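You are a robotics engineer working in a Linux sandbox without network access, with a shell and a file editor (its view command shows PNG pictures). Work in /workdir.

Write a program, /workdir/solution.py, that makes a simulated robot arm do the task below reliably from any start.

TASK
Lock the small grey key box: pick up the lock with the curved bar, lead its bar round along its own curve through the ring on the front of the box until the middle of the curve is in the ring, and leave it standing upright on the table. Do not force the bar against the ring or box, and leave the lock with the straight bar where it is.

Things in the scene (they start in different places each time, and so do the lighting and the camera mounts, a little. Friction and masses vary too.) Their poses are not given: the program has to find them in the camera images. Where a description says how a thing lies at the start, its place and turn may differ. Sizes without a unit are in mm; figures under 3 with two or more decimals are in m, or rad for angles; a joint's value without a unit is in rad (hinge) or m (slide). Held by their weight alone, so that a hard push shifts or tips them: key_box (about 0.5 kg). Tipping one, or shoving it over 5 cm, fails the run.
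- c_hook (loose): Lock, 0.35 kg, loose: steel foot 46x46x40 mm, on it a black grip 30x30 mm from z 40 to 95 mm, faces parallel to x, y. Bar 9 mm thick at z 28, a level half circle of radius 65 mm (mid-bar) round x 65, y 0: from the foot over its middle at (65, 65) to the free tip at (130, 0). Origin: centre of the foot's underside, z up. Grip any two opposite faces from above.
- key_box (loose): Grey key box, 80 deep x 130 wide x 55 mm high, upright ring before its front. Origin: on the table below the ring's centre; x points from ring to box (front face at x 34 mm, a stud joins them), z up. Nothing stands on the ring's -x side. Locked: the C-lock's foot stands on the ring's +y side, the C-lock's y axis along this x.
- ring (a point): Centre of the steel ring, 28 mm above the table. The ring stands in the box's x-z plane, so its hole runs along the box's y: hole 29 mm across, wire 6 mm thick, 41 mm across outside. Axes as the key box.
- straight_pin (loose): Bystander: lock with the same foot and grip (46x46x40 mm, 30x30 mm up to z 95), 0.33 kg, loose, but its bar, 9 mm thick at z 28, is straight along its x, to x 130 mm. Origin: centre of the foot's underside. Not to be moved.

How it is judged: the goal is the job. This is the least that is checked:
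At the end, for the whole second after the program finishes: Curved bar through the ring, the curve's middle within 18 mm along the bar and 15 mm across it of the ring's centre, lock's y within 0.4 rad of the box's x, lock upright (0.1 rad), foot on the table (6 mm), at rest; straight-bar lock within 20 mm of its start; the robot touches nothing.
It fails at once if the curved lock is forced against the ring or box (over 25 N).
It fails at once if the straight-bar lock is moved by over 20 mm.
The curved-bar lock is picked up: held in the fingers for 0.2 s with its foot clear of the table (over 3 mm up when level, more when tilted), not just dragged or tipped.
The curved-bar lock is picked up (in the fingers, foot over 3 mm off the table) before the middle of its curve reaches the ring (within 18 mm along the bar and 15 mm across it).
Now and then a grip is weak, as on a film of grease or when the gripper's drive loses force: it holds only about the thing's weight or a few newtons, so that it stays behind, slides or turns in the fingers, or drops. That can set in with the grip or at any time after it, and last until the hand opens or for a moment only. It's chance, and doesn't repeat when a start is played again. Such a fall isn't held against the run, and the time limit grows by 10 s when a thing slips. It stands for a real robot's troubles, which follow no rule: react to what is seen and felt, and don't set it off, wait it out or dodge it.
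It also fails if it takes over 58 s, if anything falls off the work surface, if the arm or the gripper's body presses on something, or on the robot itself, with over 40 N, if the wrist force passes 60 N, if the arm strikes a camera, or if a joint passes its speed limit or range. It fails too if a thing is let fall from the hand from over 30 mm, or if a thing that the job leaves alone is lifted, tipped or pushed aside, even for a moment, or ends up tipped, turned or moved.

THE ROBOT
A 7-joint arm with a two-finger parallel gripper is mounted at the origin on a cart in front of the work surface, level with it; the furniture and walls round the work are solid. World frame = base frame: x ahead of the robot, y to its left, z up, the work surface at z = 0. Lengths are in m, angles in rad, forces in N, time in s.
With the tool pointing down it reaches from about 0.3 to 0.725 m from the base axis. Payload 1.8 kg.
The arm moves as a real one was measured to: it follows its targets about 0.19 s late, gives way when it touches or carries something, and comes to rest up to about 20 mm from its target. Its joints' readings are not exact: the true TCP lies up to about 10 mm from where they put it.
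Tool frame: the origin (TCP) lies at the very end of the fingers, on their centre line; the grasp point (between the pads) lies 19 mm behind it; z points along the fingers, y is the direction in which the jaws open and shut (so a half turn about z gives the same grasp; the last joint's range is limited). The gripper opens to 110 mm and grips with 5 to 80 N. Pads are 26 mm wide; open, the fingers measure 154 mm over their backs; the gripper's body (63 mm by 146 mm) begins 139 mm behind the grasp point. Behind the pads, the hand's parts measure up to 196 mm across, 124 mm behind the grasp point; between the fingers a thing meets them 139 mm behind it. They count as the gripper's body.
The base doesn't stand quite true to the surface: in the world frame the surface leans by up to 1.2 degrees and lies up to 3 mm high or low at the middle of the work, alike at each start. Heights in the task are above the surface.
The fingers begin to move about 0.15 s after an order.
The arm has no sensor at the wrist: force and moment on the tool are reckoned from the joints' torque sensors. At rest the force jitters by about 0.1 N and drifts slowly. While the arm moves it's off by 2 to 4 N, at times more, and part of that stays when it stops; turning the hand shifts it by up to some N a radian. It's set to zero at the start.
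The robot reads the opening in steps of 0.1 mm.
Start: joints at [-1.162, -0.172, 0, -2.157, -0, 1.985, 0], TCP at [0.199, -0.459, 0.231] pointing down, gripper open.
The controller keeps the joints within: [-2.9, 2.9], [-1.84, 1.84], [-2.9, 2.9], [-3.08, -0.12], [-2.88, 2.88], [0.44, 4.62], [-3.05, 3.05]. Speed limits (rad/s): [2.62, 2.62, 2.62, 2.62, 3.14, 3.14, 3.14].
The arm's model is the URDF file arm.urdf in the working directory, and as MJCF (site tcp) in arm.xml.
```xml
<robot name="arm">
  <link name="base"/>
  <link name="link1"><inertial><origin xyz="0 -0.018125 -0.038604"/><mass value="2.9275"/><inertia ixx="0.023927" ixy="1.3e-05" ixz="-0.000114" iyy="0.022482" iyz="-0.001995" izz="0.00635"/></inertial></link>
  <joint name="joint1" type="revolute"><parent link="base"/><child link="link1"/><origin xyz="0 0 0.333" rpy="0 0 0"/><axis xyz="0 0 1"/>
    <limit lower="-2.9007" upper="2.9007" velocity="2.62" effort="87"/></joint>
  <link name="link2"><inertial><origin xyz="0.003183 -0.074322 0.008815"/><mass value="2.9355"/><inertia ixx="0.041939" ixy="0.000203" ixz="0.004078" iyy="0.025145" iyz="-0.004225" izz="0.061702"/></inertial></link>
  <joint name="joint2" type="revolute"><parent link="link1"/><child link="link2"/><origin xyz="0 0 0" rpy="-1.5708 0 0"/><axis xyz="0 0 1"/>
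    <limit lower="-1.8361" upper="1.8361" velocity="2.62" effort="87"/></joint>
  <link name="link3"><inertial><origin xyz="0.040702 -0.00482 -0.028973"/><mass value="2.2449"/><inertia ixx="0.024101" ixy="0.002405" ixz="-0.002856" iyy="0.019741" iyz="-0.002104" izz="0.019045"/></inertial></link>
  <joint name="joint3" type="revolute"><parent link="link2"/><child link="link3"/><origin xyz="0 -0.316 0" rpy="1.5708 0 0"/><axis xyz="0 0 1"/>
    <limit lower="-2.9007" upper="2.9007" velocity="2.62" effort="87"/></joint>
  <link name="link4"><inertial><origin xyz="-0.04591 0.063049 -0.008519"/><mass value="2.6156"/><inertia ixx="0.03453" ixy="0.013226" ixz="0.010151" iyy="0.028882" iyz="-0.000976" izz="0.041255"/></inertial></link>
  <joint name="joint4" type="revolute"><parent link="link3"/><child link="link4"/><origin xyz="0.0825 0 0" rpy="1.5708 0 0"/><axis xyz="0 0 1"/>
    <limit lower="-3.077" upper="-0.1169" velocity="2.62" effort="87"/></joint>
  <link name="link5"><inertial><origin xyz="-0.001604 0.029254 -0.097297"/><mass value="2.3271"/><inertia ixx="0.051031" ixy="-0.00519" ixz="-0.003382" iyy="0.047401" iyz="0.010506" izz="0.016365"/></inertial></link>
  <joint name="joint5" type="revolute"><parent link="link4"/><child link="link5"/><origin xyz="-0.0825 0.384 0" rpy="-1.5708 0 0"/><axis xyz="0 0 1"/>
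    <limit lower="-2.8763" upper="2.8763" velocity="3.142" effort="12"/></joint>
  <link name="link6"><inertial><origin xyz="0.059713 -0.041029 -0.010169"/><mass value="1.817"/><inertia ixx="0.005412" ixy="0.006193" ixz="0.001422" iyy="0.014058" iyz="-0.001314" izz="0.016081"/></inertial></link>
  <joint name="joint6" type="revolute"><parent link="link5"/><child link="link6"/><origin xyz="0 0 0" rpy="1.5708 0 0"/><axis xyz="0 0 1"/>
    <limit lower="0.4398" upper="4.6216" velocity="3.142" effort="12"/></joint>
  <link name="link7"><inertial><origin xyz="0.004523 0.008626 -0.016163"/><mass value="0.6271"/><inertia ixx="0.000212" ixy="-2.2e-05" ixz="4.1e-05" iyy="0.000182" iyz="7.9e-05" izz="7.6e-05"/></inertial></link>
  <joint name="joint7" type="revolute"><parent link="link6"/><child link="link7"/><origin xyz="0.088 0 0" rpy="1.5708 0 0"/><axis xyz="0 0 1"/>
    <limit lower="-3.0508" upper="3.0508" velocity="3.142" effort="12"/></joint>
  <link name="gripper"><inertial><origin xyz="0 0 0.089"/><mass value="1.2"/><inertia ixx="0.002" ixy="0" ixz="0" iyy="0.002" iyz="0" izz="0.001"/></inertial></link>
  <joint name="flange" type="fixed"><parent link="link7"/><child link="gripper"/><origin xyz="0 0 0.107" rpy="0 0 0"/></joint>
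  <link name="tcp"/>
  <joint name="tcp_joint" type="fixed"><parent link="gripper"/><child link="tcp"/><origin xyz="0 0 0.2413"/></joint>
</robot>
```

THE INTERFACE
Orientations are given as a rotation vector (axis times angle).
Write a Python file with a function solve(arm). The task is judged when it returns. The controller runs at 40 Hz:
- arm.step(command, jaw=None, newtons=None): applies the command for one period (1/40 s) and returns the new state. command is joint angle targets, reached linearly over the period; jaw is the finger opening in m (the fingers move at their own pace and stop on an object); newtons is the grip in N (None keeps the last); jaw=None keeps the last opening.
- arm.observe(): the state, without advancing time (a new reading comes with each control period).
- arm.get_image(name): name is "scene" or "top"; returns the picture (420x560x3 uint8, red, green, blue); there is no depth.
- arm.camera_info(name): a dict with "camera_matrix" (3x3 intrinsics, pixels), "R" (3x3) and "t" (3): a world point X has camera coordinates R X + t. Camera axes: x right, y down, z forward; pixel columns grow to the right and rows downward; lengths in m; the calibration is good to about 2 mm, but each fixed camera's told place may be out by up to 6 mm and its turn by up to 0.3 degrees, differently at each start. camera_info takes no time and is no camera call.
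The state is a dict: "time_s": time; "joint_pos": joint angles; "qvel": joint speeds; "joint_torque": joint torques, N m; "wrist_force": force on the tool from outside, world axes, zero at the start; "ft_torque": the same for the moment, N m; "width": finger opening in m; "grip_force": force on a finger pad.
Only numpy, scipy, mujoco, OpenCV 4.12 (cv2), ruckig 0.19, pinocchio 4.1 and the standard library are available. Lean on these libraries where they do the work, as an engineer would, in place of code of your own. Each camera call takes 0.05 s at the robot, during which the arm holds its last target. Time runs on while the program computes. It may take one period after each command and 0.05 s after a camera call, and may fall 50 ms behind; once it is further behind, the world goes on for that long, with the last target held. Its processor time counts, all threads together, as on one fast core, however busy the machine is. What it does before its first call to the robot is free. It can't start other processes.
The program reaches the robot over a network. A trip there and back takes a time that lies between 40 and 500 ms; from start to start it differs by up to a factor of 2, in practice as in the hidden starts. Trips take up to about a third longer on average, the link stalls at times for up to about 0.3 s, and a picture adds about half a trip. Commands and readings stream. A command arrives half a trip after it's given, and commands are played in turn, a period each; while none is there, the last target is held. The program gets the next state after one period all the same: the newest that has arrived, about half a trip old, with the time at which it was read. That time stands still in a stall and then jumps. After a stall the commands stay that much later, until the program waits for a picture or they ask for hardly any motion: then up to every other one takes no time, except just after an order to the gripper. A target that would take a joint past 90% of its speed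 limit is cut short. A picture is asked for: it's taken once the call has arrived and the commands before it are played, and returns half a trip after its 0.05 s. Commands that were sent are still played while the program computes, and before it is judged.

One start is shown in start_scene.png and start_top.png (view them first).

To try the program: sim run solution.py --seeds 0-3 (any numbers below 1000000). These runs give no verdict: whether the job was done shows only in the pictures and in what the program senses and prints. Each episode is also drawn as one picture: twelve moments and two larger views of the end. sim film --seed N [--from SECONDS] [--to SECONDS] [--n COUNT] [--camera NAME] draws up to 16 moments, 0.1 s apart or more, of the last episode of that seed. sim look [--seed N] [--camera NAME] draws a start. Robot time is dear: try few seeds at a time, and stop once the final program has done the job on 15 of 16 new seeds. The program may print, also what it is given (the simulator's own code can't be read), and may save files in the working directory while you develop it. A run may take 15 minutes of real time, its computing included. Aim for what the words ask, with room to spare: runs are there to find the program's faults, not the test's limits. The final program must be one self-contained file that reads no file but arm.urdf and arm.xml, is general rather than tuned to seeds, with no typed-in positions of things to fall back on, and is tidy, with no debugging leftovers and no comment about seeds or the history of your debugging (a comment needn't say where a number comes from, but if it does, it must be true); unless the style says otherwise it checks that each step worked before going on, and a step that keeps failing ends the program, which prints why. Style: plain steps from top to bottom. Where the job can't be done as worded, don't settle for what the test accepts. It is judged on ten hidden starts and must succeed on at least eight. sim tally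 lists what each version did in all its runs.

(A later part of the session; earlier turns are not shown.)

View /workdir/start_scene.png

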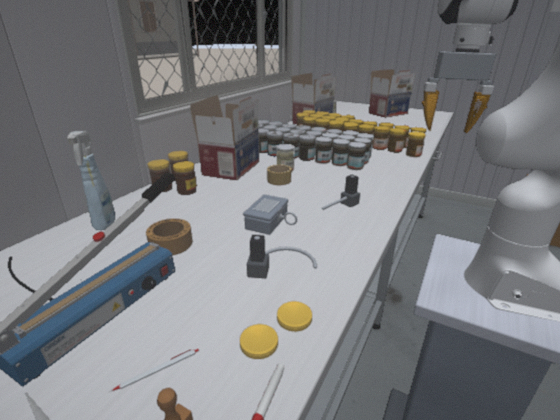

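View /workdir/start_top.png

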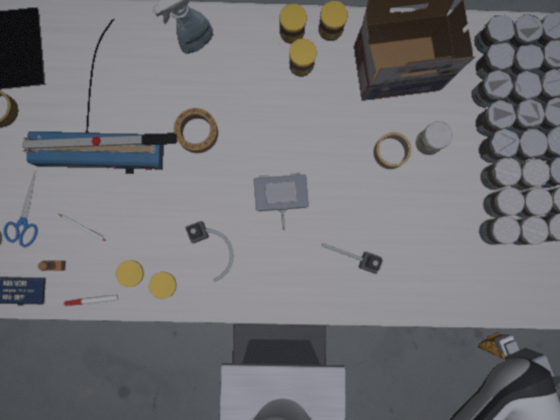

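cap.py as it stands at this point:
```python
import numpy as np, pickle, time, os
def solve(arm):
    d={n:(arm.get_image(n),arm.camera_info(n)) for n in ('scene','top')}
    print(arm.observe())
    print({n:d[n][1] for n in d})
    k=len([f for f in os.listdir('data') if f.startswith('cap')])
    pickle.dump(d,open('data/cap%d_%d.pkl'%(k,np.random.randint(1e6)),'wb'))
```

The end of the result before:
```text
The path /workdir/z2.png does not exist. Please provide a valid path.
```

```bash
cd /workdir; rm looks/*; for s in $(seq 0 23); do for c in top scene; do f=$(sim look --seed $s --camera $c | sed 's/picture: //'); mv $f looks/${c}_$s.png; done; done; rm pics/*; python -c "
import cv2,numpy as np
T=[cv2.imread(f'looks/top_{s}.png')[110:340,120:450] for s in range(24)]
cv2.imwrite('z.png',np.vstack([np.hstack(T[i:i+4]) for i in range(0,24,4)]))
T=[cv2.imread(f'looks/scene_{s}.png')[120:350,140:470] for s in range(24)]
cv2.imwrite('z2.png',np.vstack([np.hstack(T[i:i+4]) for i in range(0,24,4)]))
"
```

View /workdir/z.png

View /workdir/z2.png

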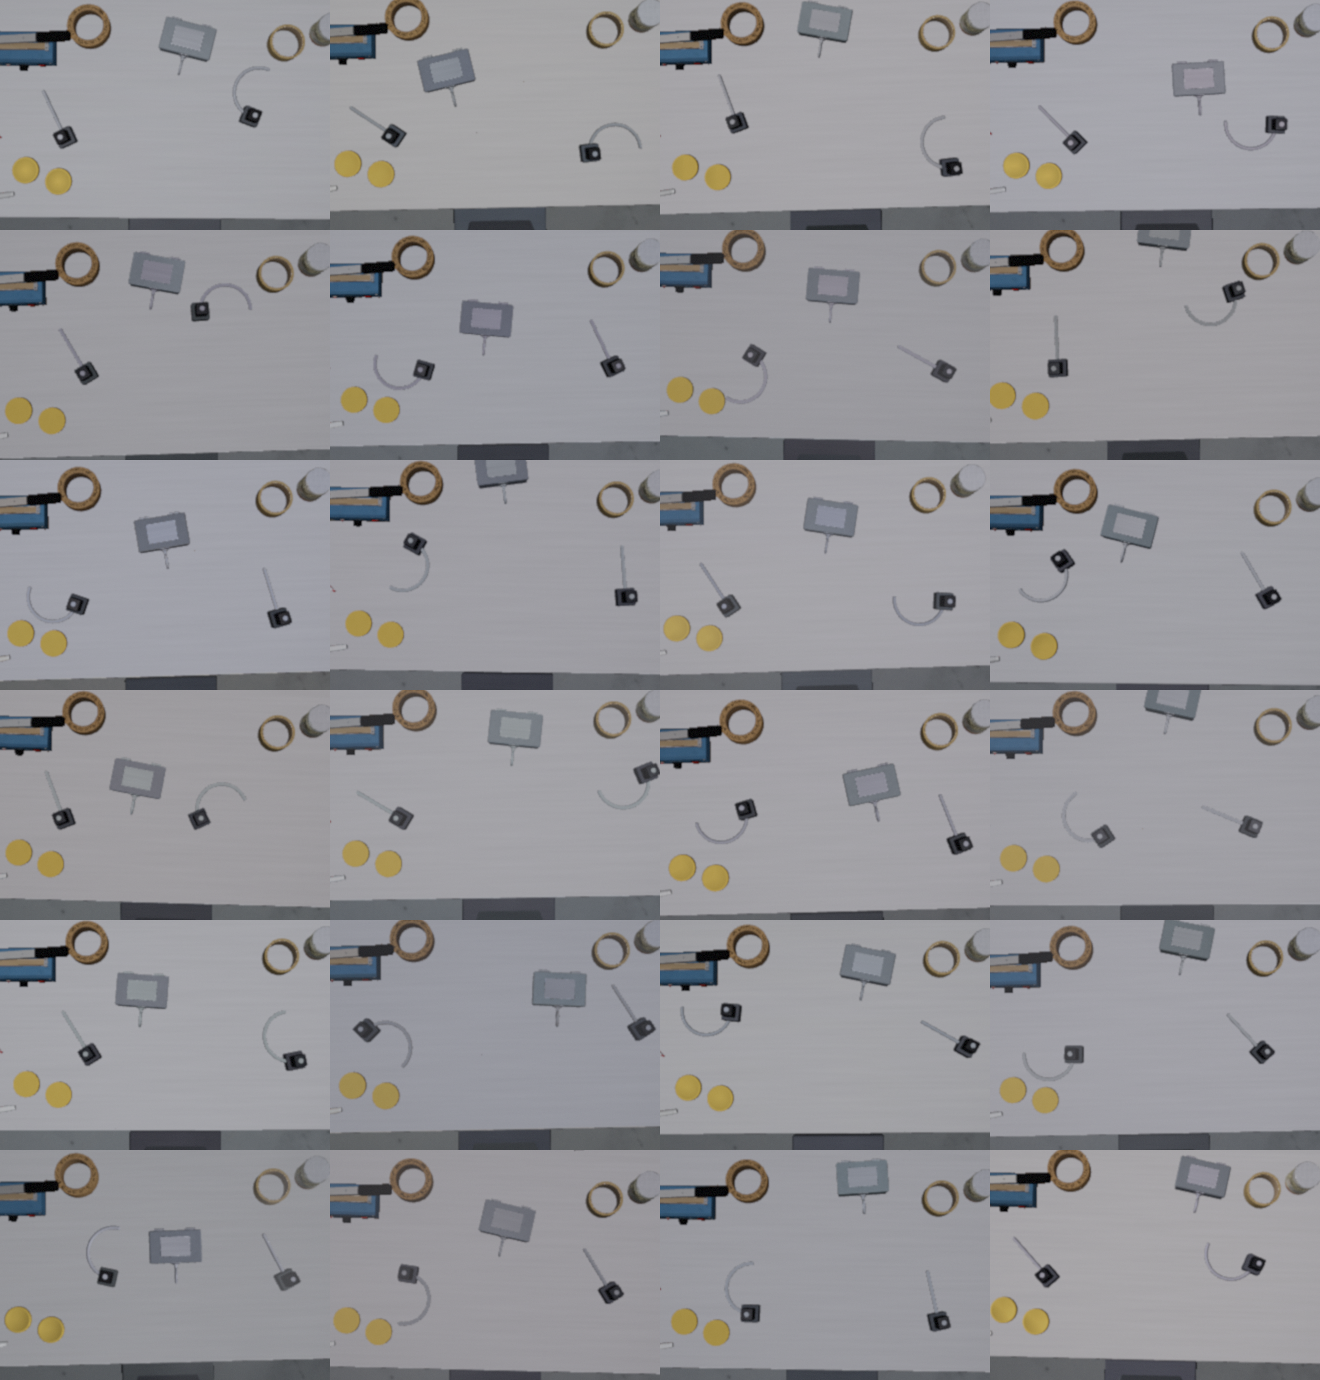

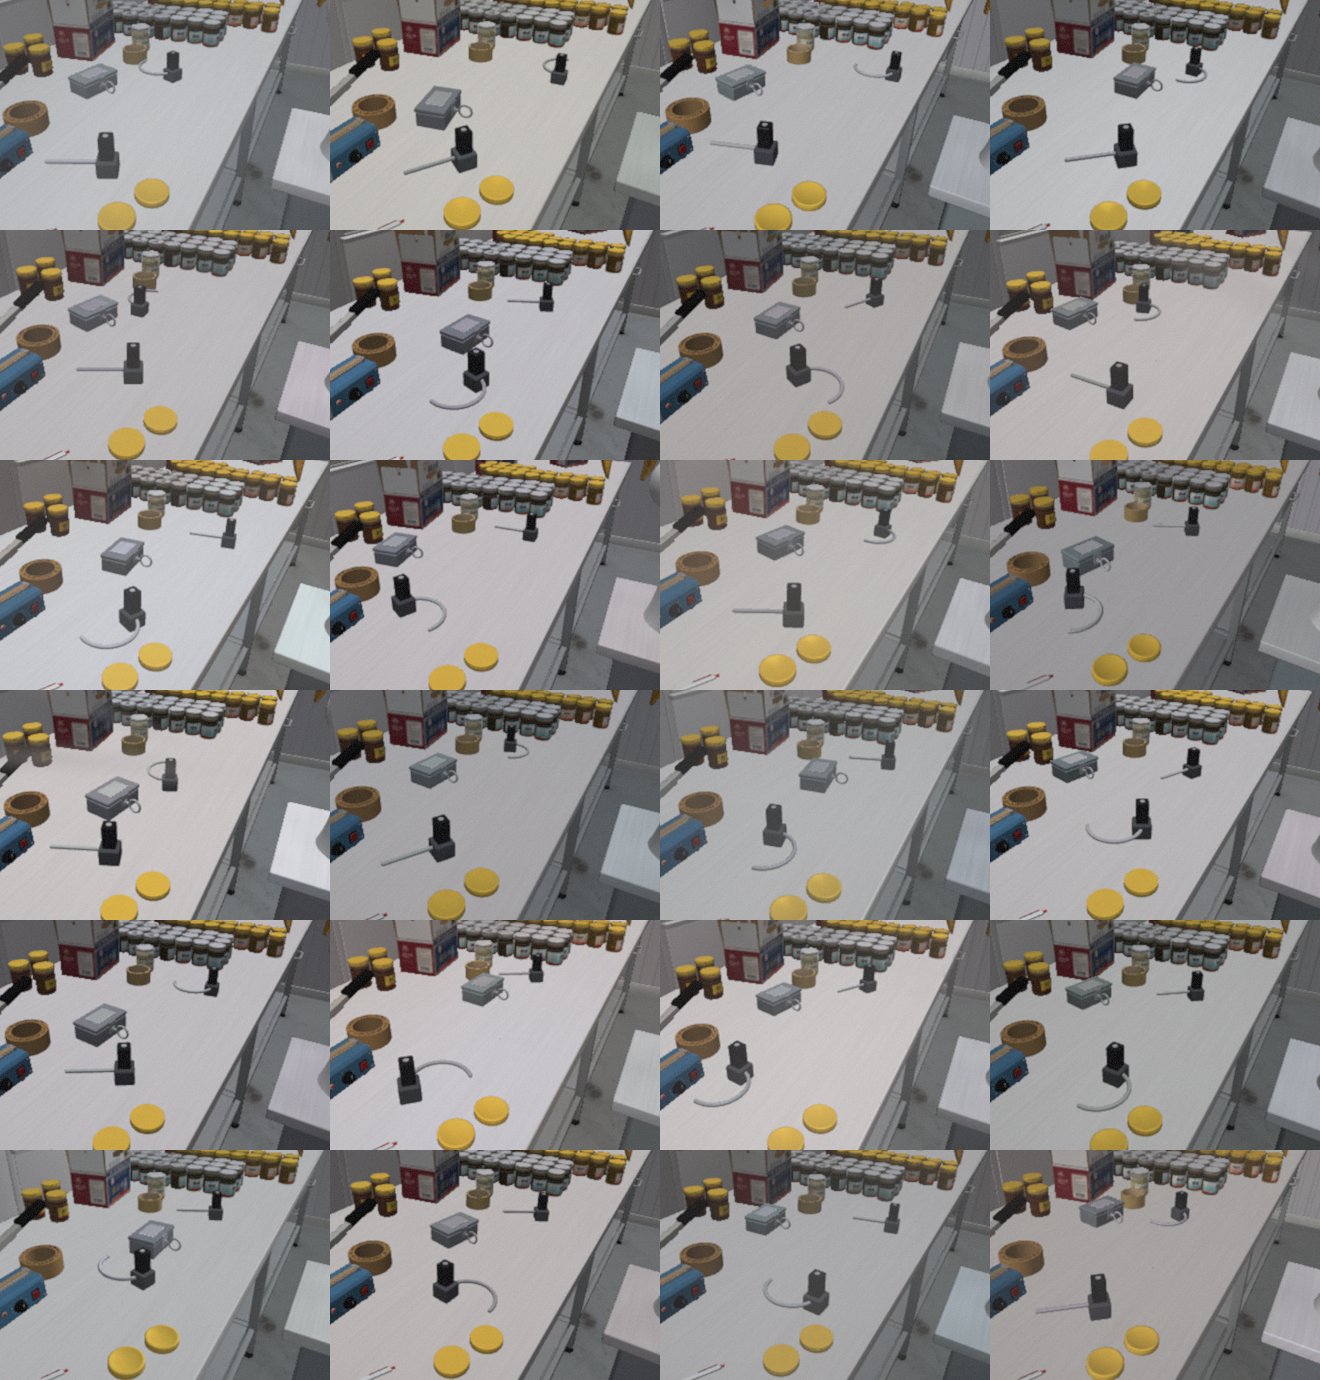

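```bash
cd /workdir; mv data/cap0* data/s0.pkl; mv data/cap1* data/s1.pkl; cat > cap.py <<'E'
import numpy as np, pickle
def solve(arm):
    d={n:(arm.get_image(n),arm.camera_info(n)) for n in ('scene','top')}
    print(arm.observe()['time_s'])
    pickle.dump(d,open('data/last.pkl','wb'))
E
for s in 2 3 4 5 6 7 9 11 13 14 15 17 20 23; do sim run cap.py --seeds $s | tr '\n' ' '; echo; mv data/last.pkl data/s$s.pkl; done
python -c "
import pickle,numpy as np,cv2,glob
rows=[]
for s in (0,1,5,11,13,14,20):
    d=pickle.load(open(f'data/s{s}.pkl','rb'))
    print([np.round(-d[n][1]['R'].T@d[n][1]['t'],3) for n in d])
d=pickle.load(open('data/s1.pkl','rb'))
a=d['top'][0][145:225,195:285];b=d['scene'][0][185:265,210:300]
d=pickle.load(open('data/s20.pkl','rb'))
c=d['top'][0][170:250,250:340];e=d['scene'][0][175:255,245:335]
cv2.imwrite('z.png',cv2.resize(np.vstack([np.hstack([a,b]),np.hstack([c,e])])[...,::-1],None,fx=8,fy=8,interpolation=cv2.INTER_CUBIC))
"
```

View /workdir/z.png

```text
seed 2: ran (1.73 s)   peaks (forces smoothed over 0.04 s; joint_speed as a share of its limit): {'wrist_N': 0.05, 'joint_speed': 0.0}   printed:     0.3833 1 run 
seed 3: ran (1.64 s)   peaks (forces smoothed over 0.04 s; joint_speed as a share of its limit): {'wrist_N': 0.05, 'joint_speed': 0.0}   printed:     0.3 1 run 
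seed 4: ran (1.71 s)   peaks (forces smoothed over 0.04 s; joint_speed as a share of its limit): {'wrist_N': 0.05, 'joint_speed': 0.0}   printed:     0.3583 1 run 
seed 5: ran (1.61 s)   peaks (forces smoothed over 0.04 s; joint_speed as a share of its limit): {'wrist_N': 0.05, 'joint_speed': 0.0}   printed:     0.275 1 run 
seed 6: ran (1.71 s)   peaks (forces smoothed over 0.04 s; joint_speed as a share of its limit): {'wrist_N': 0.05, 'joint_speed': 0.0}   printed:     0.3583 1 run 
seed 7: ran (1.64 s)   peaks (forces smoothed over 0.04 s; joint_speed as a share of its limit): {'wrist_N': 0.05, 'joint_speed': 0.0}   printed:     0.3 1 run 
seed 9: ran (1.62 s)   peaks (forces smoothed over 0.04 s; joint_speed as a share of its limit): {'wrist_N': 0.05, 'joint_speed': 0.0}   printed:     0.2917 1 run 
seed 11: ran (1.62 s)   peaks (forces smoothed over 0.04 s; joint_speed as a share of its limit): {'wrist_N': 0.05, 'joint_speed': 0.0}   printed:     0.2917 1 run 
seed 13: ran (1.73 s)   peaks (forces smoothed over 0.04 s; joint_speed as a share of its limit): {'wrist_N': 0.05, 'joint_speed': 0.0}   printed:     0.3833 1 run 
seed 14: ran (1.6 s)   peaks (forces smoothed over 0.04 s; joint_speed as a share of its limit): {'wrist_N': 0.05, 'joint_speed': 0.0}   printed:     0.2667 1 run 
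seed 15: ran (1.73 s)   peaks (forces smoothed over 0.04 s; joint_speed as a share of its limit): {'wrist_N': 0.05, 'joint_speed': 0.0}   printed:     0.3833 1 run 
seed 17: ran (1.71 s)   peaks (forces smoothed over 0.04 s; joint_speed as a share of its limit): {'wrist_N': 0.05, 'joint_speed': 0.0}   printed:     0.3583 1 run 
seed 20: ran (1.62 s)   peaks (forces smoothed over 0.04 s; joint_speed as a share of its limit): {'wrist_N': 0.05, 'joint_speed': 0.0}   printed:     0.2833 1 run 
seed 23: ran (1.65 s)   peaks (forces smoothed over 0.04 s; joint_speed as a share of its limit): {'wrist_N': 0.05, 'joint_speed': 0.0}   printed:     0.3083 1 run 
[array([0.142, 0.783, 0.499]), array([0.469, 0.051, 1.42 ])]
[array([0.126, 0.765, 0.497]), array([0.469, 0.062, 1.424])]
[array([0.131, 0.793, 0.499]), array([0.444, 0.05 , 1.448])]
[array([0.114, 0.789, 0.518]), array([0.446, 0.048, 1.418])]
[array([0.132, 0.781, 0.499]), array([0.47 , 0.035, 1.426])]
[array([0.132, 0.78 , 0.495]), array([0.445, 0.045, 1.418])]
[array([0.115, 0.772, 0.496]), array([0.476, 0.057, 1.444])]
```

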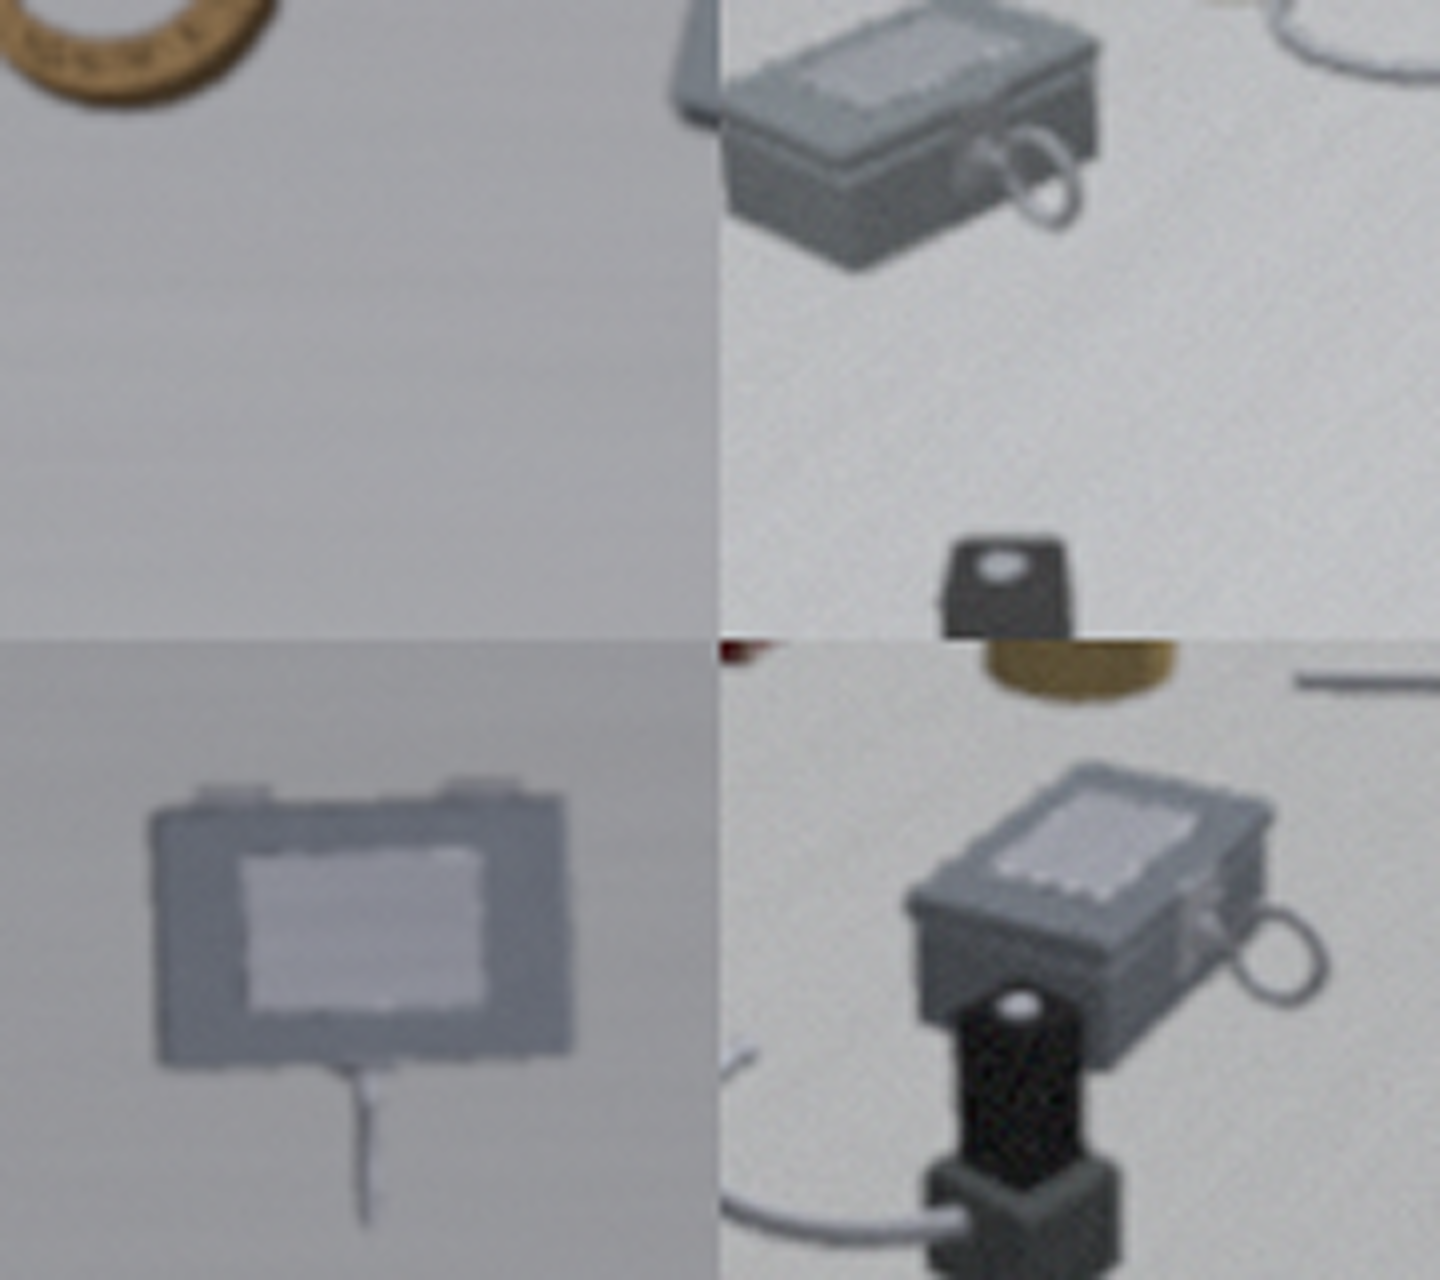

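```bash
cd /workdir; cat > head.py <<'E'
"""Lock the key box: lead the curved lock's bar through the box's ring.

The things are found by fitting their outlines in both cameras.  The lock is then
carried low to the ring and turned about the centre of its own curve, with looks on
the way that measure the bar against the ring.  Poses are 4x4 matrices in the world.
"""
from collections import namedtuple

import cv2
import numpy as np
import pinocchio as pin
from scipy.spatial.transform import Rotation

cv2.setNumThreads(1)

E
cat > vis.py <<'E'
# ---------------------------------------------------------------- shapes and poses

BAR_Z = 0.028           # height of the bars and of the ring's centre
CURVE_R = 0.065         # radius of the curved bar

# blocks: (low corner, high corner); wire: centre line of a round bar; radius: its radius
Shape = namedtuple("Shape", "blocks wire radius")


def curve(angles):
    """Points of the curved bar, by their angle back from the free tip."""
    a = np.atleast_1d(angles)
    return np.c_[CURVE_R * (1 + np.cos(a)), CURVE_R * np.sin(a), np.full(len(a), BAR_Z)]


def ring_wire(radius=0.0175):
    a = np.linspace(0.6, 2 * np.pi - 0.6, 20)
    return np.c_[radius * np.cos(a), 0 * a, BAR_Z + radius * np.sin(a)]


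LOCK_BLOCKS = np.array([[[-0.023, -0.023, 0], [0.023, 0.023, 0.040]],
                        [[-0.015, -0.015, 0.040], [0.015, 0.015, 0.095]]])
BOX_BLOCKS = np.array([[[0.034, -0.065, 0], [0.114, 0.065, 0.045]],
                       [[0.032, -0.067, 0.045], [0.116, 0.067, 0.055]]])
HOOK = Shape(LOCK_BLOCKS, curve(np.linspace(0.04, 2.65, 36)), 0.0045)
PIN = Shape(LOCK_BLOCKS, np.linspace([0.032, 0, BAR_Z], [0.127, 0, BAR_Z], 22), 0.0045)
BOX = Shape(BOX_BLOCKS, ring_wire(), 0.003)


def pose(position=(0, 0, 0), rotvec=(0, 0, 0)):
    T = np.eye(4)
    T[:3, :3] = pin.exp3(np.asarray(rotvec, float))
    T[:3, 3] = position
    return T


def flat(x, y, yaw, z=0.0):
    return pose((x, y, z), (0, 0, yaw))


def nudged(T, d):
    """T shifted by d[:3] and turned by d[3:] in its own axes."""
    return T @ pose(d[:3], d[3:])


def inv(T):
    return np.linalg.inv(T)


def apply(T, points):
    return points @ T[:3, :3].T + T[:3, 3]


def yaw_of(T):
    return np.arctan2(T[1, 0], T[0, 0])


def tilt_of(T):
    return np.arccos(min(T[2, 2], 1.0))


def unit(v):
    return v / (np.linalg.norm(v, axis=-1, keepdims=True) + 1e-12)


class Failure(Exception):
    """A step that did not work and can't be put right."""


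# ---------------------------------------------------------------- vision

def sample(image, uv):
    uv = uv.astype(np.float32)
    rows = uv.reshape(len(uv), -1, 2)
    values = cv2.remap(image, rows, None, cv2.INTER_LINEAR, borderMode=cv2.BORDER_REPLICATE)
    return values.reshape(uv.shape[:-1] + image.shape[2:])


class Camera:
    """A fixed camera, its newest picture, and the corrections found for it."""

    def __init__(self, info):
        self.K = np.array(info["camera_matrix"])
        self.told = np.eye(4)
        self.told[:3, :3], self.told[:3, 3] = info["R"], info["t"]
        self.correct(np.zeros(8))

    def correct(self, d):
        """d: error of place and turn, then the pixels by which shading shifts a round wire."""
        self.from_world = pose(d[:3], d[3:6]) @ self.told
        self.centre = -self.from_world[:3, :3].T @ self.from_world[:3, 3]
        self.wire_shift = d[6:]

    def load(self, picture):
        self.colour = picture.astype(np.float32)
        self.grey = self.colour.mean(axis=2)
        smooth = cv2.GaussianBlur(self.colour, (0, 0), 0.6)
        behind = cv2.medianBlur(picture, 15).astype(np.float32)
        self.thin = np.linalg.norm(smooth - behind, axis=2) / (behind.sum(axis=2) / 1.73 + 30)

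    def project(self, points):
        p = apply(self.from_world, points) @ self.K.T
        return p[..., :2] / p[..., 2:]

    def edge_strength(self, uv, normal):
        """Step from a dark thing to a lighter background along the normal."""
        outside, inside = sample(self.grey, uv + 0.8 * normal), sample(self.grey, uv - 0.8 * normal)
        return (outside - inside) / 150

    def wire_strength(self, uv, normal):
        """How much a thin stripe stands out from what lies on either side of it."""
        at = lambda s: sample(self.thin, uv + s * normal)
        return (at(-1) + at(0) + at(1)) / 3 - (at(-4.5) + at(4.5)) / 4


def blocked(origin, points, blocks, T, margin, reach=np.inf):
    """Which rays from origin through points meet a block (reach 1 ends at the point)."""
    to_local = inv(T)
    start = apply(to_local, origin)
    ray = apply(to_local, points) - start + 1e-12
    a = (blocks[:, None, 0] - margin - start) / ray
    b = (blocks[:, None, 1] + margin - start) / ray
    enter, leave = np.minimum(a, b).max(axis=2), np.maximum(a, b).min(axis=2)
    return ((enter < leave) & (enter < reach)).any(axis=0)


def silhouette(block, eye):
    """Points on a block's outline seen from eye, and the directions of their edges."""
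    points, along = [], []
    facing = np.array([eye < block[0], eye > block[1]])
    for k in range(3):
        i, j = (k + 1) % 3, (k + 2) % 3
        length = block[1, k] - block[0, k]
        steps = np.linspace(0.004, length - 0.004, max(int(length / 0.005), 1))
        for si, sj in ((0, 0), (0, 1), (1, 0), (1, 1)):
            if facing[si, i] != facing[sj, j]:
                p = np.empty((len(steps), 3))
                p[:, i], p[:, j], p[:, k] = block[si, i], block[sj, j], block[0, k] + steps
                points.append(p)
                along.append(np.tile(np.eye(3)[k], (len(steps), 1)))
    return np.vstack(points), np.vstack(along)


class Outline:
    """The points of a shape that a camera sees clear of other solids, with their normals."""

    def __init__(self, camera, shape, T, others):
        self.camera = camera
        eye = apply(inv(T), camera.centre)
        points, normals = [], []
        for block in shape.blocks:
            p, along = silhouette(block, eye)
            n = unit(np.cross(along, p - eye))
            n *= np.sign(np.sum(n * (p - block.mean(axis=0)), axis=1))[:, None]
            free = ~blocked(eye, p + 0.002 * n, shape.blocks, np.eye(4), 0)
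            free &= ~blocked(eye, p + 0.005 * n, shape.blocks, np.eye(4), 0)
            points.append(p[free])
            normals.append(n[free])
        along = unit(np.gradient(shape.wire, axis=0))
        n = np.cross(along, unit(shape.wire - eye))
        free = (np.linalg.norm(n, axis=1) > 0.3) & ~blocked(eye, shape.wire, shape.blocks, np.eye(4), 0.007)
        points = np.vstack(points + [shape.wire[free]])
        normals = np.vstack(normals + [unit(n[free])])
        is_wire = np.arange(len(points)) >= len(points) - free.sum()

        keep = np.ones(len(points), bool)
        for blocks, place in others:
            keep &= ~blocked(camera.centre, apply(T, points), blocks, place, 0.005)
        self.points, self.is_wire = points[keep], is_wire[keep]
        self.normal = unit(camera.project(apply(T, self.points + 0.001 * normals[keep]))
                           - camera.project(apply(T, self.points)))

    def pixels(self, T):
        return self.camera.project(apply(T, self.points)) + np.outer(self.is_wire, self.camera.wire_shift)

    def strength(self, uv):
        """Evidence (1 is ample) for each point at each of its trial pixels uv[point, trial]."""
        s = np.zeros(uv.shape[:2])
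        normal, wire = self.normal[:, None], self.is_wire
        if wire.any():
            s[wire] = self.camera.wire_strength(uv[wire], normal[wire]) / 0.05
        if not wire.all():
            s[~wire] = self.camera.edge_strength(uv[~wire], normal[~wire]) / 0.10
        return s

    def match(self, T, reach):
        """Look along the normals, up to reach pixels, for where the outline really is."""
        offsets = np.arange(-reach - 0.5, reach + 0.51, 0.5)
        uv = self.pixels(T)
        s = self.strength(uv[:, None] + offsets[:, None] * self.normal[:, None])
        best = s[:, 1:-1].argmax(axis=1) + 1
        before, peak, after = (s[np.arange(len(s)), best + k] for k in (-1, 0, 1))
        fine = 0.25 * (after - before) / np.maximum(2 * peak - before - after, 1e-6)
        self.found = uv + (offsets[best] + np.clip(fine, -0.5, 0.5))[:, None] * self.normal
        self.weight = np.clip(peak * 1.4 - 0.4, 0, 1) * (peak >= np.maximum(before, after))

    def errors(self, T):
        return np.sum((self.pixels(T) - self.found) * self.normal, axis=1)

    def agrees(self, T):
        return (self.weight > 0.1) & (np.abs(self.errors(T)) < 1.2)


def fit(place, spread, shapes, cameras, others=(), reaches=(4, 3, 2, 2, 2)):
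    """Robust fit of shapes to the pictures.

    place(x) gives the shapes' poses for parameters x, whose prior is 0 +- spread.
    Returns the poses and, for each, the share of its edges and of its wire that were seen.
    """
    x = np.zeros(len(spread))

    def errors(x):
        poses = place(x)
        return np.concatenate([o.errors(poses[i]) for i, o in outlines])

    for reach in reaches:
        poses = place(x)
        solids = [(s.blocks, T) for s, T in zip(shapes, poses)]
        outlines = [(i, Outline(c, s, poses[i], solids[:i] + solids[i + 1:] + list(others)))
                    for i, s in enumerate(shapes) for c in cameras]
        for i, outline in outlines:
            outline.match(poses[i], reach)
        trust = np.concatenate([o.weight for _, o in outlines]) / 0.7 ** 2
        e = errors(x)
        J = np.array([(errors(x + d) - e) / 1e-5 for d in 1e-5 * np.eye(len(x))]).T
        step = np.zeros(len(x))
        for _ in range(5):
            w = trust / (1 + ((e + J @ step) / (0.35 * reach)) ** 2)
            step = -np.linalg.solve(J.T * w @ J + np.diag(spread ** -2.0), J.T * w @ e + x / spread ** 2)
        x += step

    poses, seen = place(x), []
    for k, T in enumerate(poses):
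        good = np.concatenate([o.agrees(T) for i, o in outlines if i == k])
        wire = np.concatenate([o.is_wire for i, o in outlines if i == k])
        seen.append([good[m].sum() / max(m.sum(), 10) for m in (~wire, wire)])
    return poses, np.array(seen)


MAP_CELL = 0.0025
MAP_CORNER = np.array([0.22, -0.55])    # the map covers the arm's reach in front of the base
MAP_SIZE = (260, 440)


def map_of(camera, image, height, table=np.eye(4)):
    """A picture resampled on a level plane; rows run along x, columns along y."""
    xy = MAP_CORNER + MAP_CELL * np.indices(MAP_SIZE).transpose(1, 2, 0)
    return sample(image, camera.project(apply(table, np.dstack([xy, np.full(MAP_SIZE, height)]))))


def peaks(score, count):
    """The best separate peaks of a map, as (row, column)."""
    cells = np.argwhere(score == cv2.dilate(score, np.ones((17, 17))))
    return cells[np.argsort(-score[tuple(cells.T)])[:count]]


def correlate(image, template):
    half = len(template) // 2
    padded = cv2.copyMakeBorder(image, half, half, half, half, cv2.BORDER_REPLICATE)
    return cv2.matchTemplate(padded, template.astype(np.float32), cv2.TM_CCOEFF_NORMED)


def box_guesses(top):
    """Places and turns at which the top picture looks like a dark lid with a light label."""
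    image = map_of(top, top.grey, 0.055)
    u, v = (np.indices((65, 65)) - 32) * MAP_CELL
    yaws = np.arange(0, np.pi, np.pi / 18)
    scores = []
    for yaw in yaws:
        x, y = np.abs(u * np.cos(yaw) + v * np.sin(yaw)), np.abs(v * np.cos(yaw) - u * np.sin(yaw))
        scores.append(correlate(image, 0.7 * ((x < 0.025) & (y < 0.037)) - ((x < 0.042) & (y < 0.067))))
    scores = np.array(scores)
    centre = flat(-BOX_BLOCKS[0, :, 0].mean(), 0, 0)
    return [flat(*(MAP_CORNER + MAP_CELL * cell), yaws[scores[:, cell[0], cell[1]].argmax()] + flip) @ centre
            for cell in peaks(scores.max(axis=0), 3) for flip in (0, np.pi)]


def lock_guesses(top, shape):
    """Compact dark spots in the top picture, each with the turns at which a bar shows best."""
    image = map_of(top, top.colour.max(axis=2), 0.045)
    radius = np.hypot(*(np.indices((37, 37)) - 18)) * MAP_CELL
    yaws = np.arange(0, 2 * np.pi, np.pi / 60)
    guesses = []
    for cell in peaks(correlate(image, -1.0 * (radius < 0.027)), 6):
        poses = [flat(*(MAP_CORNER + MAP_CELL * cell), yaw) for yaw in yaws]
        uv = top.project(np.array([apply(T, shape.wire) for T in poses]))
        normal = unit(np.gradient(uv, axis=1))[..., ::-1] * [1, -1]
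        score = np.clip(top.wire_strength(uv, normal), 0, 0.05).mean(axis=1)
        guesses.append((score.max(), poses[score.argmax()]))
    return [T for _, T in sorted(guesses, key=lambda g: -g[0])[:3]]


def best_guess(name, shape, guesses, top):
    """The guess that the top picture bears out best once it is fitted."""
    results = []
    for guess in guesses:
        (T,), seen = fit(lambda x: [guess @ flat(*x)], np.array([0.02, 0.02, 0.2]), [shape], [top],
                         reaches=(5, 3, 2))
        results.append((seen.prod(), T))
    score, T = max(results, key=lambda r: r[0])
    if score < 0.3:
        raise Failure(f"the {name} was not found in the pictures")
    return T


def survey(cameras):
    """Find the table, the box and both locks, and bring the two cameras into agreement."""
    top = cameras[0]
    guesses = [best_guess("key box", BOX, box_guesses(top), top),
               best_guess("curved lock", HOOK, lock_guesses(top, HOOK), top),
               best_guess("straight lock", PIN, lock_guesses(top, PIN), top)]
    middle = flat(*np.mean(guesses, axis=0)[:2, 3], 0)

    def place(x):
        cameras[0].correct(x[12:20])
        cameras[1].correct(x[20:28])
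        table = middle @ pose((0, 0, x[9]), (x[10], x[11], 0)) @ inv(middle)
        return [table @ T @ flat(*x[3 * i:3 * i + 3]) for i, T in enumerate(guesses)] + [table]

    spread = np.array([0.02, 0.02, 0.1] * 3 + [0.003, 0.012, 0.012] + ([0.003] * 3 + [0.003] * 3 + [0.5] * 2) * 2)
    poses, seen = fit(place, spread, [BOX, HOOK, PIN], cameras, reaches=(7, 6, 4, 3, 2, 2))
    return poses, seen


E
cat > tv.py <<'E'
import sys,pickle,glob,time
exec(open('head.py').read()+open('vis.py').read())
np.set_printoptions(precision=2,suppress=True,linewidth=200)
def draw(cam,items,centre,size=(110,80),k=5,others=()):
    c=cam.project(centre); x0,y0=int(c[0]-size[0]/2),int(c[1]-size[1]/2)
    M=np.array([[k,0,-x0*k],[0,k,-y0*k]],float)
    im=cv2.warpAffine(cam.colour[...,::-1].astype(np.uint8),M,(size[0]*k,size[1]*k),flags=cv2.INTER_CUBIC)
    for i,(s,T) in enumerate(items):
        o=Outline(cam,s,T,[(a.blocks,b) for j,(a,b) in enumerate(items) if j!=i]+list(others)); o.match(T,2)
        for p,g in zip(o.pixels(T),o.agrees(T)):
            cv2.circle(im,(int(round((p[0]-x0)*k)),int(round((p[1]-y0)*k))),1,(0,255,0) if g else (0,0,255),-1)
    return im
if __name__=='__main__':
  rows=[]
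  for f in sorted(glob.glob('data/s*.pkl')):
    d=pickle.load(open(f,'rb')); t=time.process_time()
    cams=[Camera(d[n][1]) for n in ('top','scene')]
    for c,n in zip(cams,('top','scene')): c.load(d[n][0])
    try: P,seen=survey(cams)
    except Failure as e: print(f,e); continue
    print(f,'%.2f'%(time.process_time()-t),seen[:3].ravel(),'tilt',np.degrees(P[3][:2,2]),'z %.1f'%(apply(P[3],np.array([.5,0,0]))[2]*1e3),cams[0].wire_shift,cams[1].wire_shift,[np.array([*T[:2,3],yaw_of(T)]) for T in P[:3]])
    it=list(zip([BOX,HOOK,PIN],P))
    rows.append(np.hstack([draw(c,it,apply(P[i],np.array([.05,0.01,.03])),size=(80,80)) for i in (0,1) for c in cams]))
  for i in range(0,len(rows),4): cv2.imwrite(f'z{i//4}.png',np.vstack(rows[i:i+4]))
E
sed -i 's/    for k, T in enumerate(poses):/    for k, T in enumerate(poses[:len(shapes)]):/' vis.py; OMP_NUM_THREADS=1 python tv.py
```

View /workdir/z0.png

```text
data/s0.pkl 0.28 [0.97 1.   0.95 1.   0.99 1.  ] tilt [0.24 0.99] z -7.4 [-0.21  0.13] [0.19 0.49] [array([0.55, 0.12, 0.22]), array([ 0.4 , -0.23, -1.45]), array([0.46, 0.27, 0.97])]
data/s1.pkl 0.26 [1.   1.   0.98 0.85 1.   1.  ] tilt [0.67 0.89] z -7.2 [ 0.43 -0.23] [-0.17  0.64] [array([ 0.65, -0.01, -0.25]), array([ 0.52, -0.19, -0.35]), array([0.47, 0.29, 0.46])]
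data/s11.pkl 0.25 [0.99 0.96 0.92 0.96 0.91 0.98] tilt [0.5  0.87] z -5.8 [-0.15 -0.04] [0.48 0.57] [array([ 0.59,  0.11, -0.23]), array([0.57, 0.26, 2.23]), array([ 0.48, -0.27,  0.52])]
data/s13.pkl 0.27 [0.99 1.   0.89 1.   1.   1.  ] tilt [0.15 1.15] z -5.7 [-0.2  -0.04] [0.31 0.82] [array([ 0.63, -0.02, -0.12]), array([ 0.58, -0.37,  1.94]), array([0.48, 0.27, 1.01])]
data/s14.pkl 0.26 [0.88 0.97 0.97 1.   0.92 1.  ] tilt [-0.08  1.09] z -4.4 [-0.29 -0.31] [0.05 0.8 ] [array([ 0.51, -0.11,  0.18]), array([0.53, 0.23, 1.85]), array([ 0.43, -0.31,  0.34])]
data/s15.pkl 0.26 [0.92 1.   0.95 0.98 0.98 1.  ] tilt [0.39 0.75] z -9.1 [ 0.01 -0.04] [-0.97  1.  ] [array([ 0.72, -0.01, -0.23]), array([0.44, 0.16, 0.58]), array([ 0.46, -0.22,  1.18])]
data/s17.pkl 0.26 [0.84 1.   0.96 1.   0.93 1.  ] tilt [0.22 1.2 ] z -3.5 [0.05 0.39] [0.5  0.76] [array([ 0.54, -0.13, -0.06]), array([ 0.53,  0.35, -2.36]), array([ 0.51, -0.35,  0.54])]
data/s2.pkl 0.27 [0.98 1.   0.93 1.   1.   1.  ] tilt [0.31 0.66] z -9.5 [ 0.51 -0.59] [-0.25  0.54] [array([ 0.69,  0.03, -0.21]), array([ 0.36, -0.3 ,  0.11]), array([0.5 , 0.26, 0.35])]
data/s20.pkl 0.25 [0.93 1.   0.97 0.94 0.96 1.  ] tilt [0.78 0.98] z -3.9 [-0.48 -0.35] [-0.06  0.36] [array([ 0.49, -0.03,  0.01]), array([ 0.49,  0.15, -0.19]), array([ 0.47, -0.32,  0.45])]
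data/s23.pkl 0.26 [0.94 1.   0.95 1.   1.   0.98] tilt [0.23 0.9 ] z -8.5 [ 0.54 -0.3 ] [0.25 1.02] [array([ 0.67, -0.11, -0.2 ]), array([ 0.52, -0.27,  1.2 ]), array([0.47, 0.28, 0.75])]
data/s3.pkl 0.25 [0.91 1.   0.95 0.97 0.98 1.  ] tilt [0.13 1.5 ] z -4.8 [-0.31 -0.76] [0.12 0.65] [array([ 0.53, -0.1 ,  0.05]), array([ 0.48, -0.29,  1.54]), array([0.45, 0.23, 0.78])]
data/s4.pkl 0.25 [0.98 1.   0.95 0.75 0.96 0.98] tilt [0.51 0.92] z -6.5 [ 0.07 -0.01] [0.04 0.62] [array([ 0.65,  0.04, -0.21]), array([ 0.62, -0.08, -1.53]), array([0.47, 0.21, 0.52])]
data/s5.pkl 0.25 [0.96 1.   0.95 0.98 0.9  1.  ] tilt [0.49 1.35] z -6.2 [-0.16 -0.54] [0.01 0.83] [array([ 0.52,  0.05, -0.11]), array([0.46, 0.2 , 1.31]), array([ 0.46, -0.29,  0.41])]
data/s6.pkl 0.25 [1.   1.   0.99 1.   0.93 0.97] tilt [0.37 0.99] z -7.3 [0.06 0.26] [0.41 0.85] [array([ 0.59, -0.  , -0.06]), array([0.48, 0.2 , 2.62]), array([ 0.45, -0.3 ,  1.09])]
data/s7.pkl 0.27 [0.9  1.   0.91 1.   1.   1.  ] tilt [0.26 1.1 ] z -7.5 [ 0.   -0.44] [-0.04  0.76] [array([ 0.73, -0.02, -0.14]), array([ 0.64, -0.21,  1.89]), array([0.45, 0.25, 0.04])]
data/s9.pkl 0.27 [0.96 1.   0.98 1.   0.95 0.98] tilt [0.12 0.81] z -9.3 [0.08 0.56] [0.81 0.65] [array([0.73, 0.01, 0.14]), array([0.6 , 0.25, 2.67]), array([ 0.46, -0.31,  0.09])]
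```

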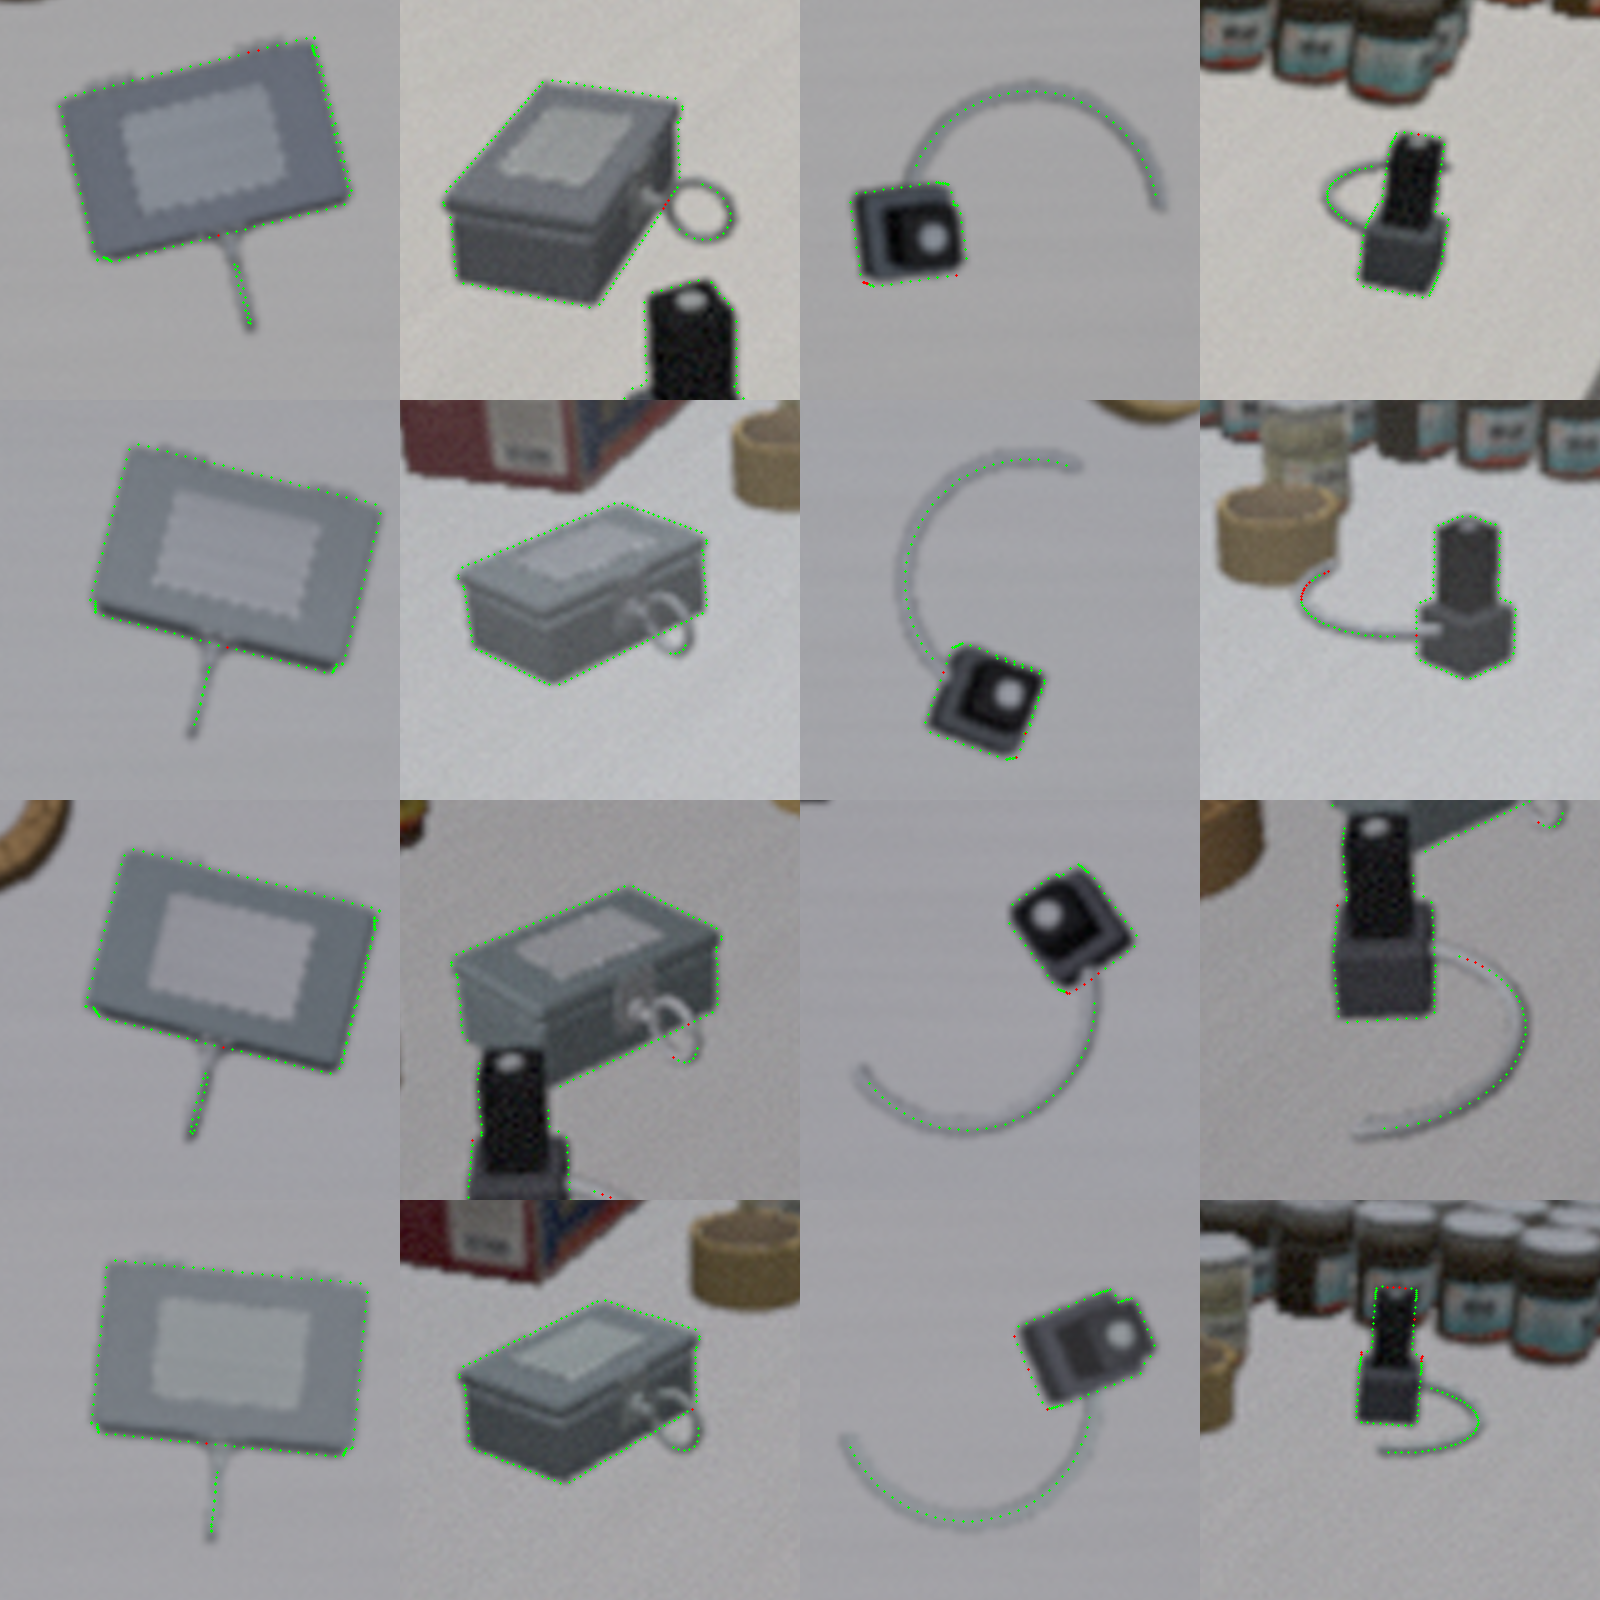

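```bash
cd /workdir; python - <<'E'
s=open('vis.py').read()
s=s.replace("""            free = ~blocked(eye, p + 0.002 * n, shape.blocks, np.eye(4), 0)
""","""            free = np.linalg.norm(np.cross(along, unit(p - eye)), axis=1) > 0.4
            free &= ~blocked(eye, p + 0.002 * n, shape.blocks, np.eye(4), 0)
""")
open('vis.py','w').write(s)
E
cat > tb.py <<'E'
exec(open('tv.py').read().split("if __name__")[0])
from collections import defaultdict
D=[pickle.load(open(f,'rb')) for f in sorted(glob.glob('data/s*.pkl'))]
def run(verbose=False):
  G=defaultdict(list);Z=[];E=[];C=[]
  for d in D:
    cams=[Camera(d[n][1]) for n in ('top','scene')]
    for c,n in zip(cams,('top','scene')): c.load(d[n][0])
    P,seen=survey(cams); it=list(zip([BOX,HOOK,PIN],P))
    Z.append([*np.degrees(P[3][:2,2]),apply(P[3],np.array([.5,0,0]))[2]*1e3,*cams[0].wire_shift,*cams[1].wire_shift])
    for i,(s,T) in enumerate(it):
      for ci,c in enumerate(cams):
        o=Outline(c,s,T,[(a.blocks,b) for j,(a,b) in enumerate(it) if j!=i]);o.match(T,2)
        e=o.errors(T);g=o.agrees(T);E+=list(e[g])
        for p,w,ee in zip(o.points[g],o.is_wire[g],e[g]):
            if w: k='wire'
            else:
                k=''
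                for bi,b in enumerate(s.blocks):
                    on=[('-' if abs(p[a]-b[0,a])<1e-6 else '+' if abs(p[a]-b[1,a])<1e-6 else '.') for a in range(3)]
                    if on.count('.')==1 and (p>=b[0]-1e-6).all() and (p<=b[1]+1e-6).all(): k=str(bi)+''.join(on)
                if i: k=k[0]+k[3]
            G[(min(i,1),ci,k)].append(ee)
  print('rms %.4f'%np.sqrt(np.mean(np.square(E))),np.mean(Z,0),np.std(Z,0))
  if verbose:
    for k in sorted(G): print(k,len(G[k]),'%.2f %.2f'%(np.mean(G[k]),np.std(G[k])))
run(True)
for oh,top in ((.0015,.055),(.001,.055),(.002,.057),(.0015,.056),(.0025,.055)):
    BOX_BLOCKS[1]=[[.034-oh,-.065-oh,.045],[.114+oh,.065+oh,top]];print(oh,top,end=' ');run()
E
OMP_NUM_THREADS=1 python tb.py
```

```text
rms 0.4025 [ 0.33  1.06 -5.82  0.   -0.13  0.14  0.72] [0.22 0.22 1.69 0.3  0.31 0.37 0.17]
(0, 0, '0-.-') 399 -0.05 0.30
(0, 0, '0.+-') 64 -0.24 0.25
(0, 0, '0.--') 32 -0.42 0.25
(0, 0, '1+.+') 370 -0.00 0.48
(0, 0, '1-.-') 119 -0.39 0.31
(0, 0, '1.++') 192 -0.21 0.17
(0, 0, '1.+-') 64 -0.12 0.18
(0, 0, '1.-+') 224 -0.31 0.18
(0, 0, '1.--') 32 -0.05 0.08
(0, 0, 'wire') 282 0.05 0.36
(0, 1, '0++.') 144 0.09 0.16
(0, 1, '0--.') 143 0.35 0.20
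(0, 1, '0-.-') 388 0.36 0.25
(0, 1, '0.+-') 225 0.22 0.15
(0, 1, '1++.') 28 -0.01 0.21
(0, 1, '1+.+') 360 0.31 0.24
(0, 1, '1--.') 32 0.17 0.16
(0, 1, '1-.-') 21 -0.07 0.20
(0, 1, '1.+-') 13 -0.25 0.22
(0, 1, '1.-+') 212 0.50 0.24
(0, 1, 'wire') 146 0.11 0.28
(1, 0, '0+') 487 0.32 0.28
(1, 0, '0-') 530 0.48 0.30
(1, 0, '1+') 265 0.20 0.31
(1, 0, 'wire') 891 0.02 0.22
(1, 1, '0+') 266 0.52 0.36
(1, 1, '0-') 540 0.39 0.24
(1, 1, '0.') 499 0.33 0.30
(1, 1, '1+') 285 0.14 0.34
(1, 1, '1.') 563 0.39 0.27
(1, 1, 'wire') 759 0.02 0.28
0.0015 0.055 rms 0.4301 [ 0.3   1.09 -4.45 -0.02 -0.15  0.14  0.71] [0.25 0.23 1.76 0.26 0.31 0.34 0.17]
0.001 0.055 rms 0.4514 [ 0.25  1.15 -3.25  0.05 -0.12  0.15  0.72] [0.28 0.22 1.84 0.33 0.31 0.34 0.16]
0.002 0.057 rms 0.4300 [ 0.43  1.05 -6.56 -0.01 -0.12  0.1   0.67] [0.29 0.23 1.77 0.3  0.32 0.37 0.23]
0.0015 0.056 rms 0.4379 [ 0.38  1.09 -5.   -0.03 -0.15  0.14  0.69] [0.31 0.23 1.68 0.27 0.31 0.35 0.19]
0.0025 0.055 rms 0.3970 [ 0.37  1.01 -7.07 -0.   -0.13  0.14  0.71] [0.21 0.22 1.68 0.29 0.32 0.38 0.19]
```

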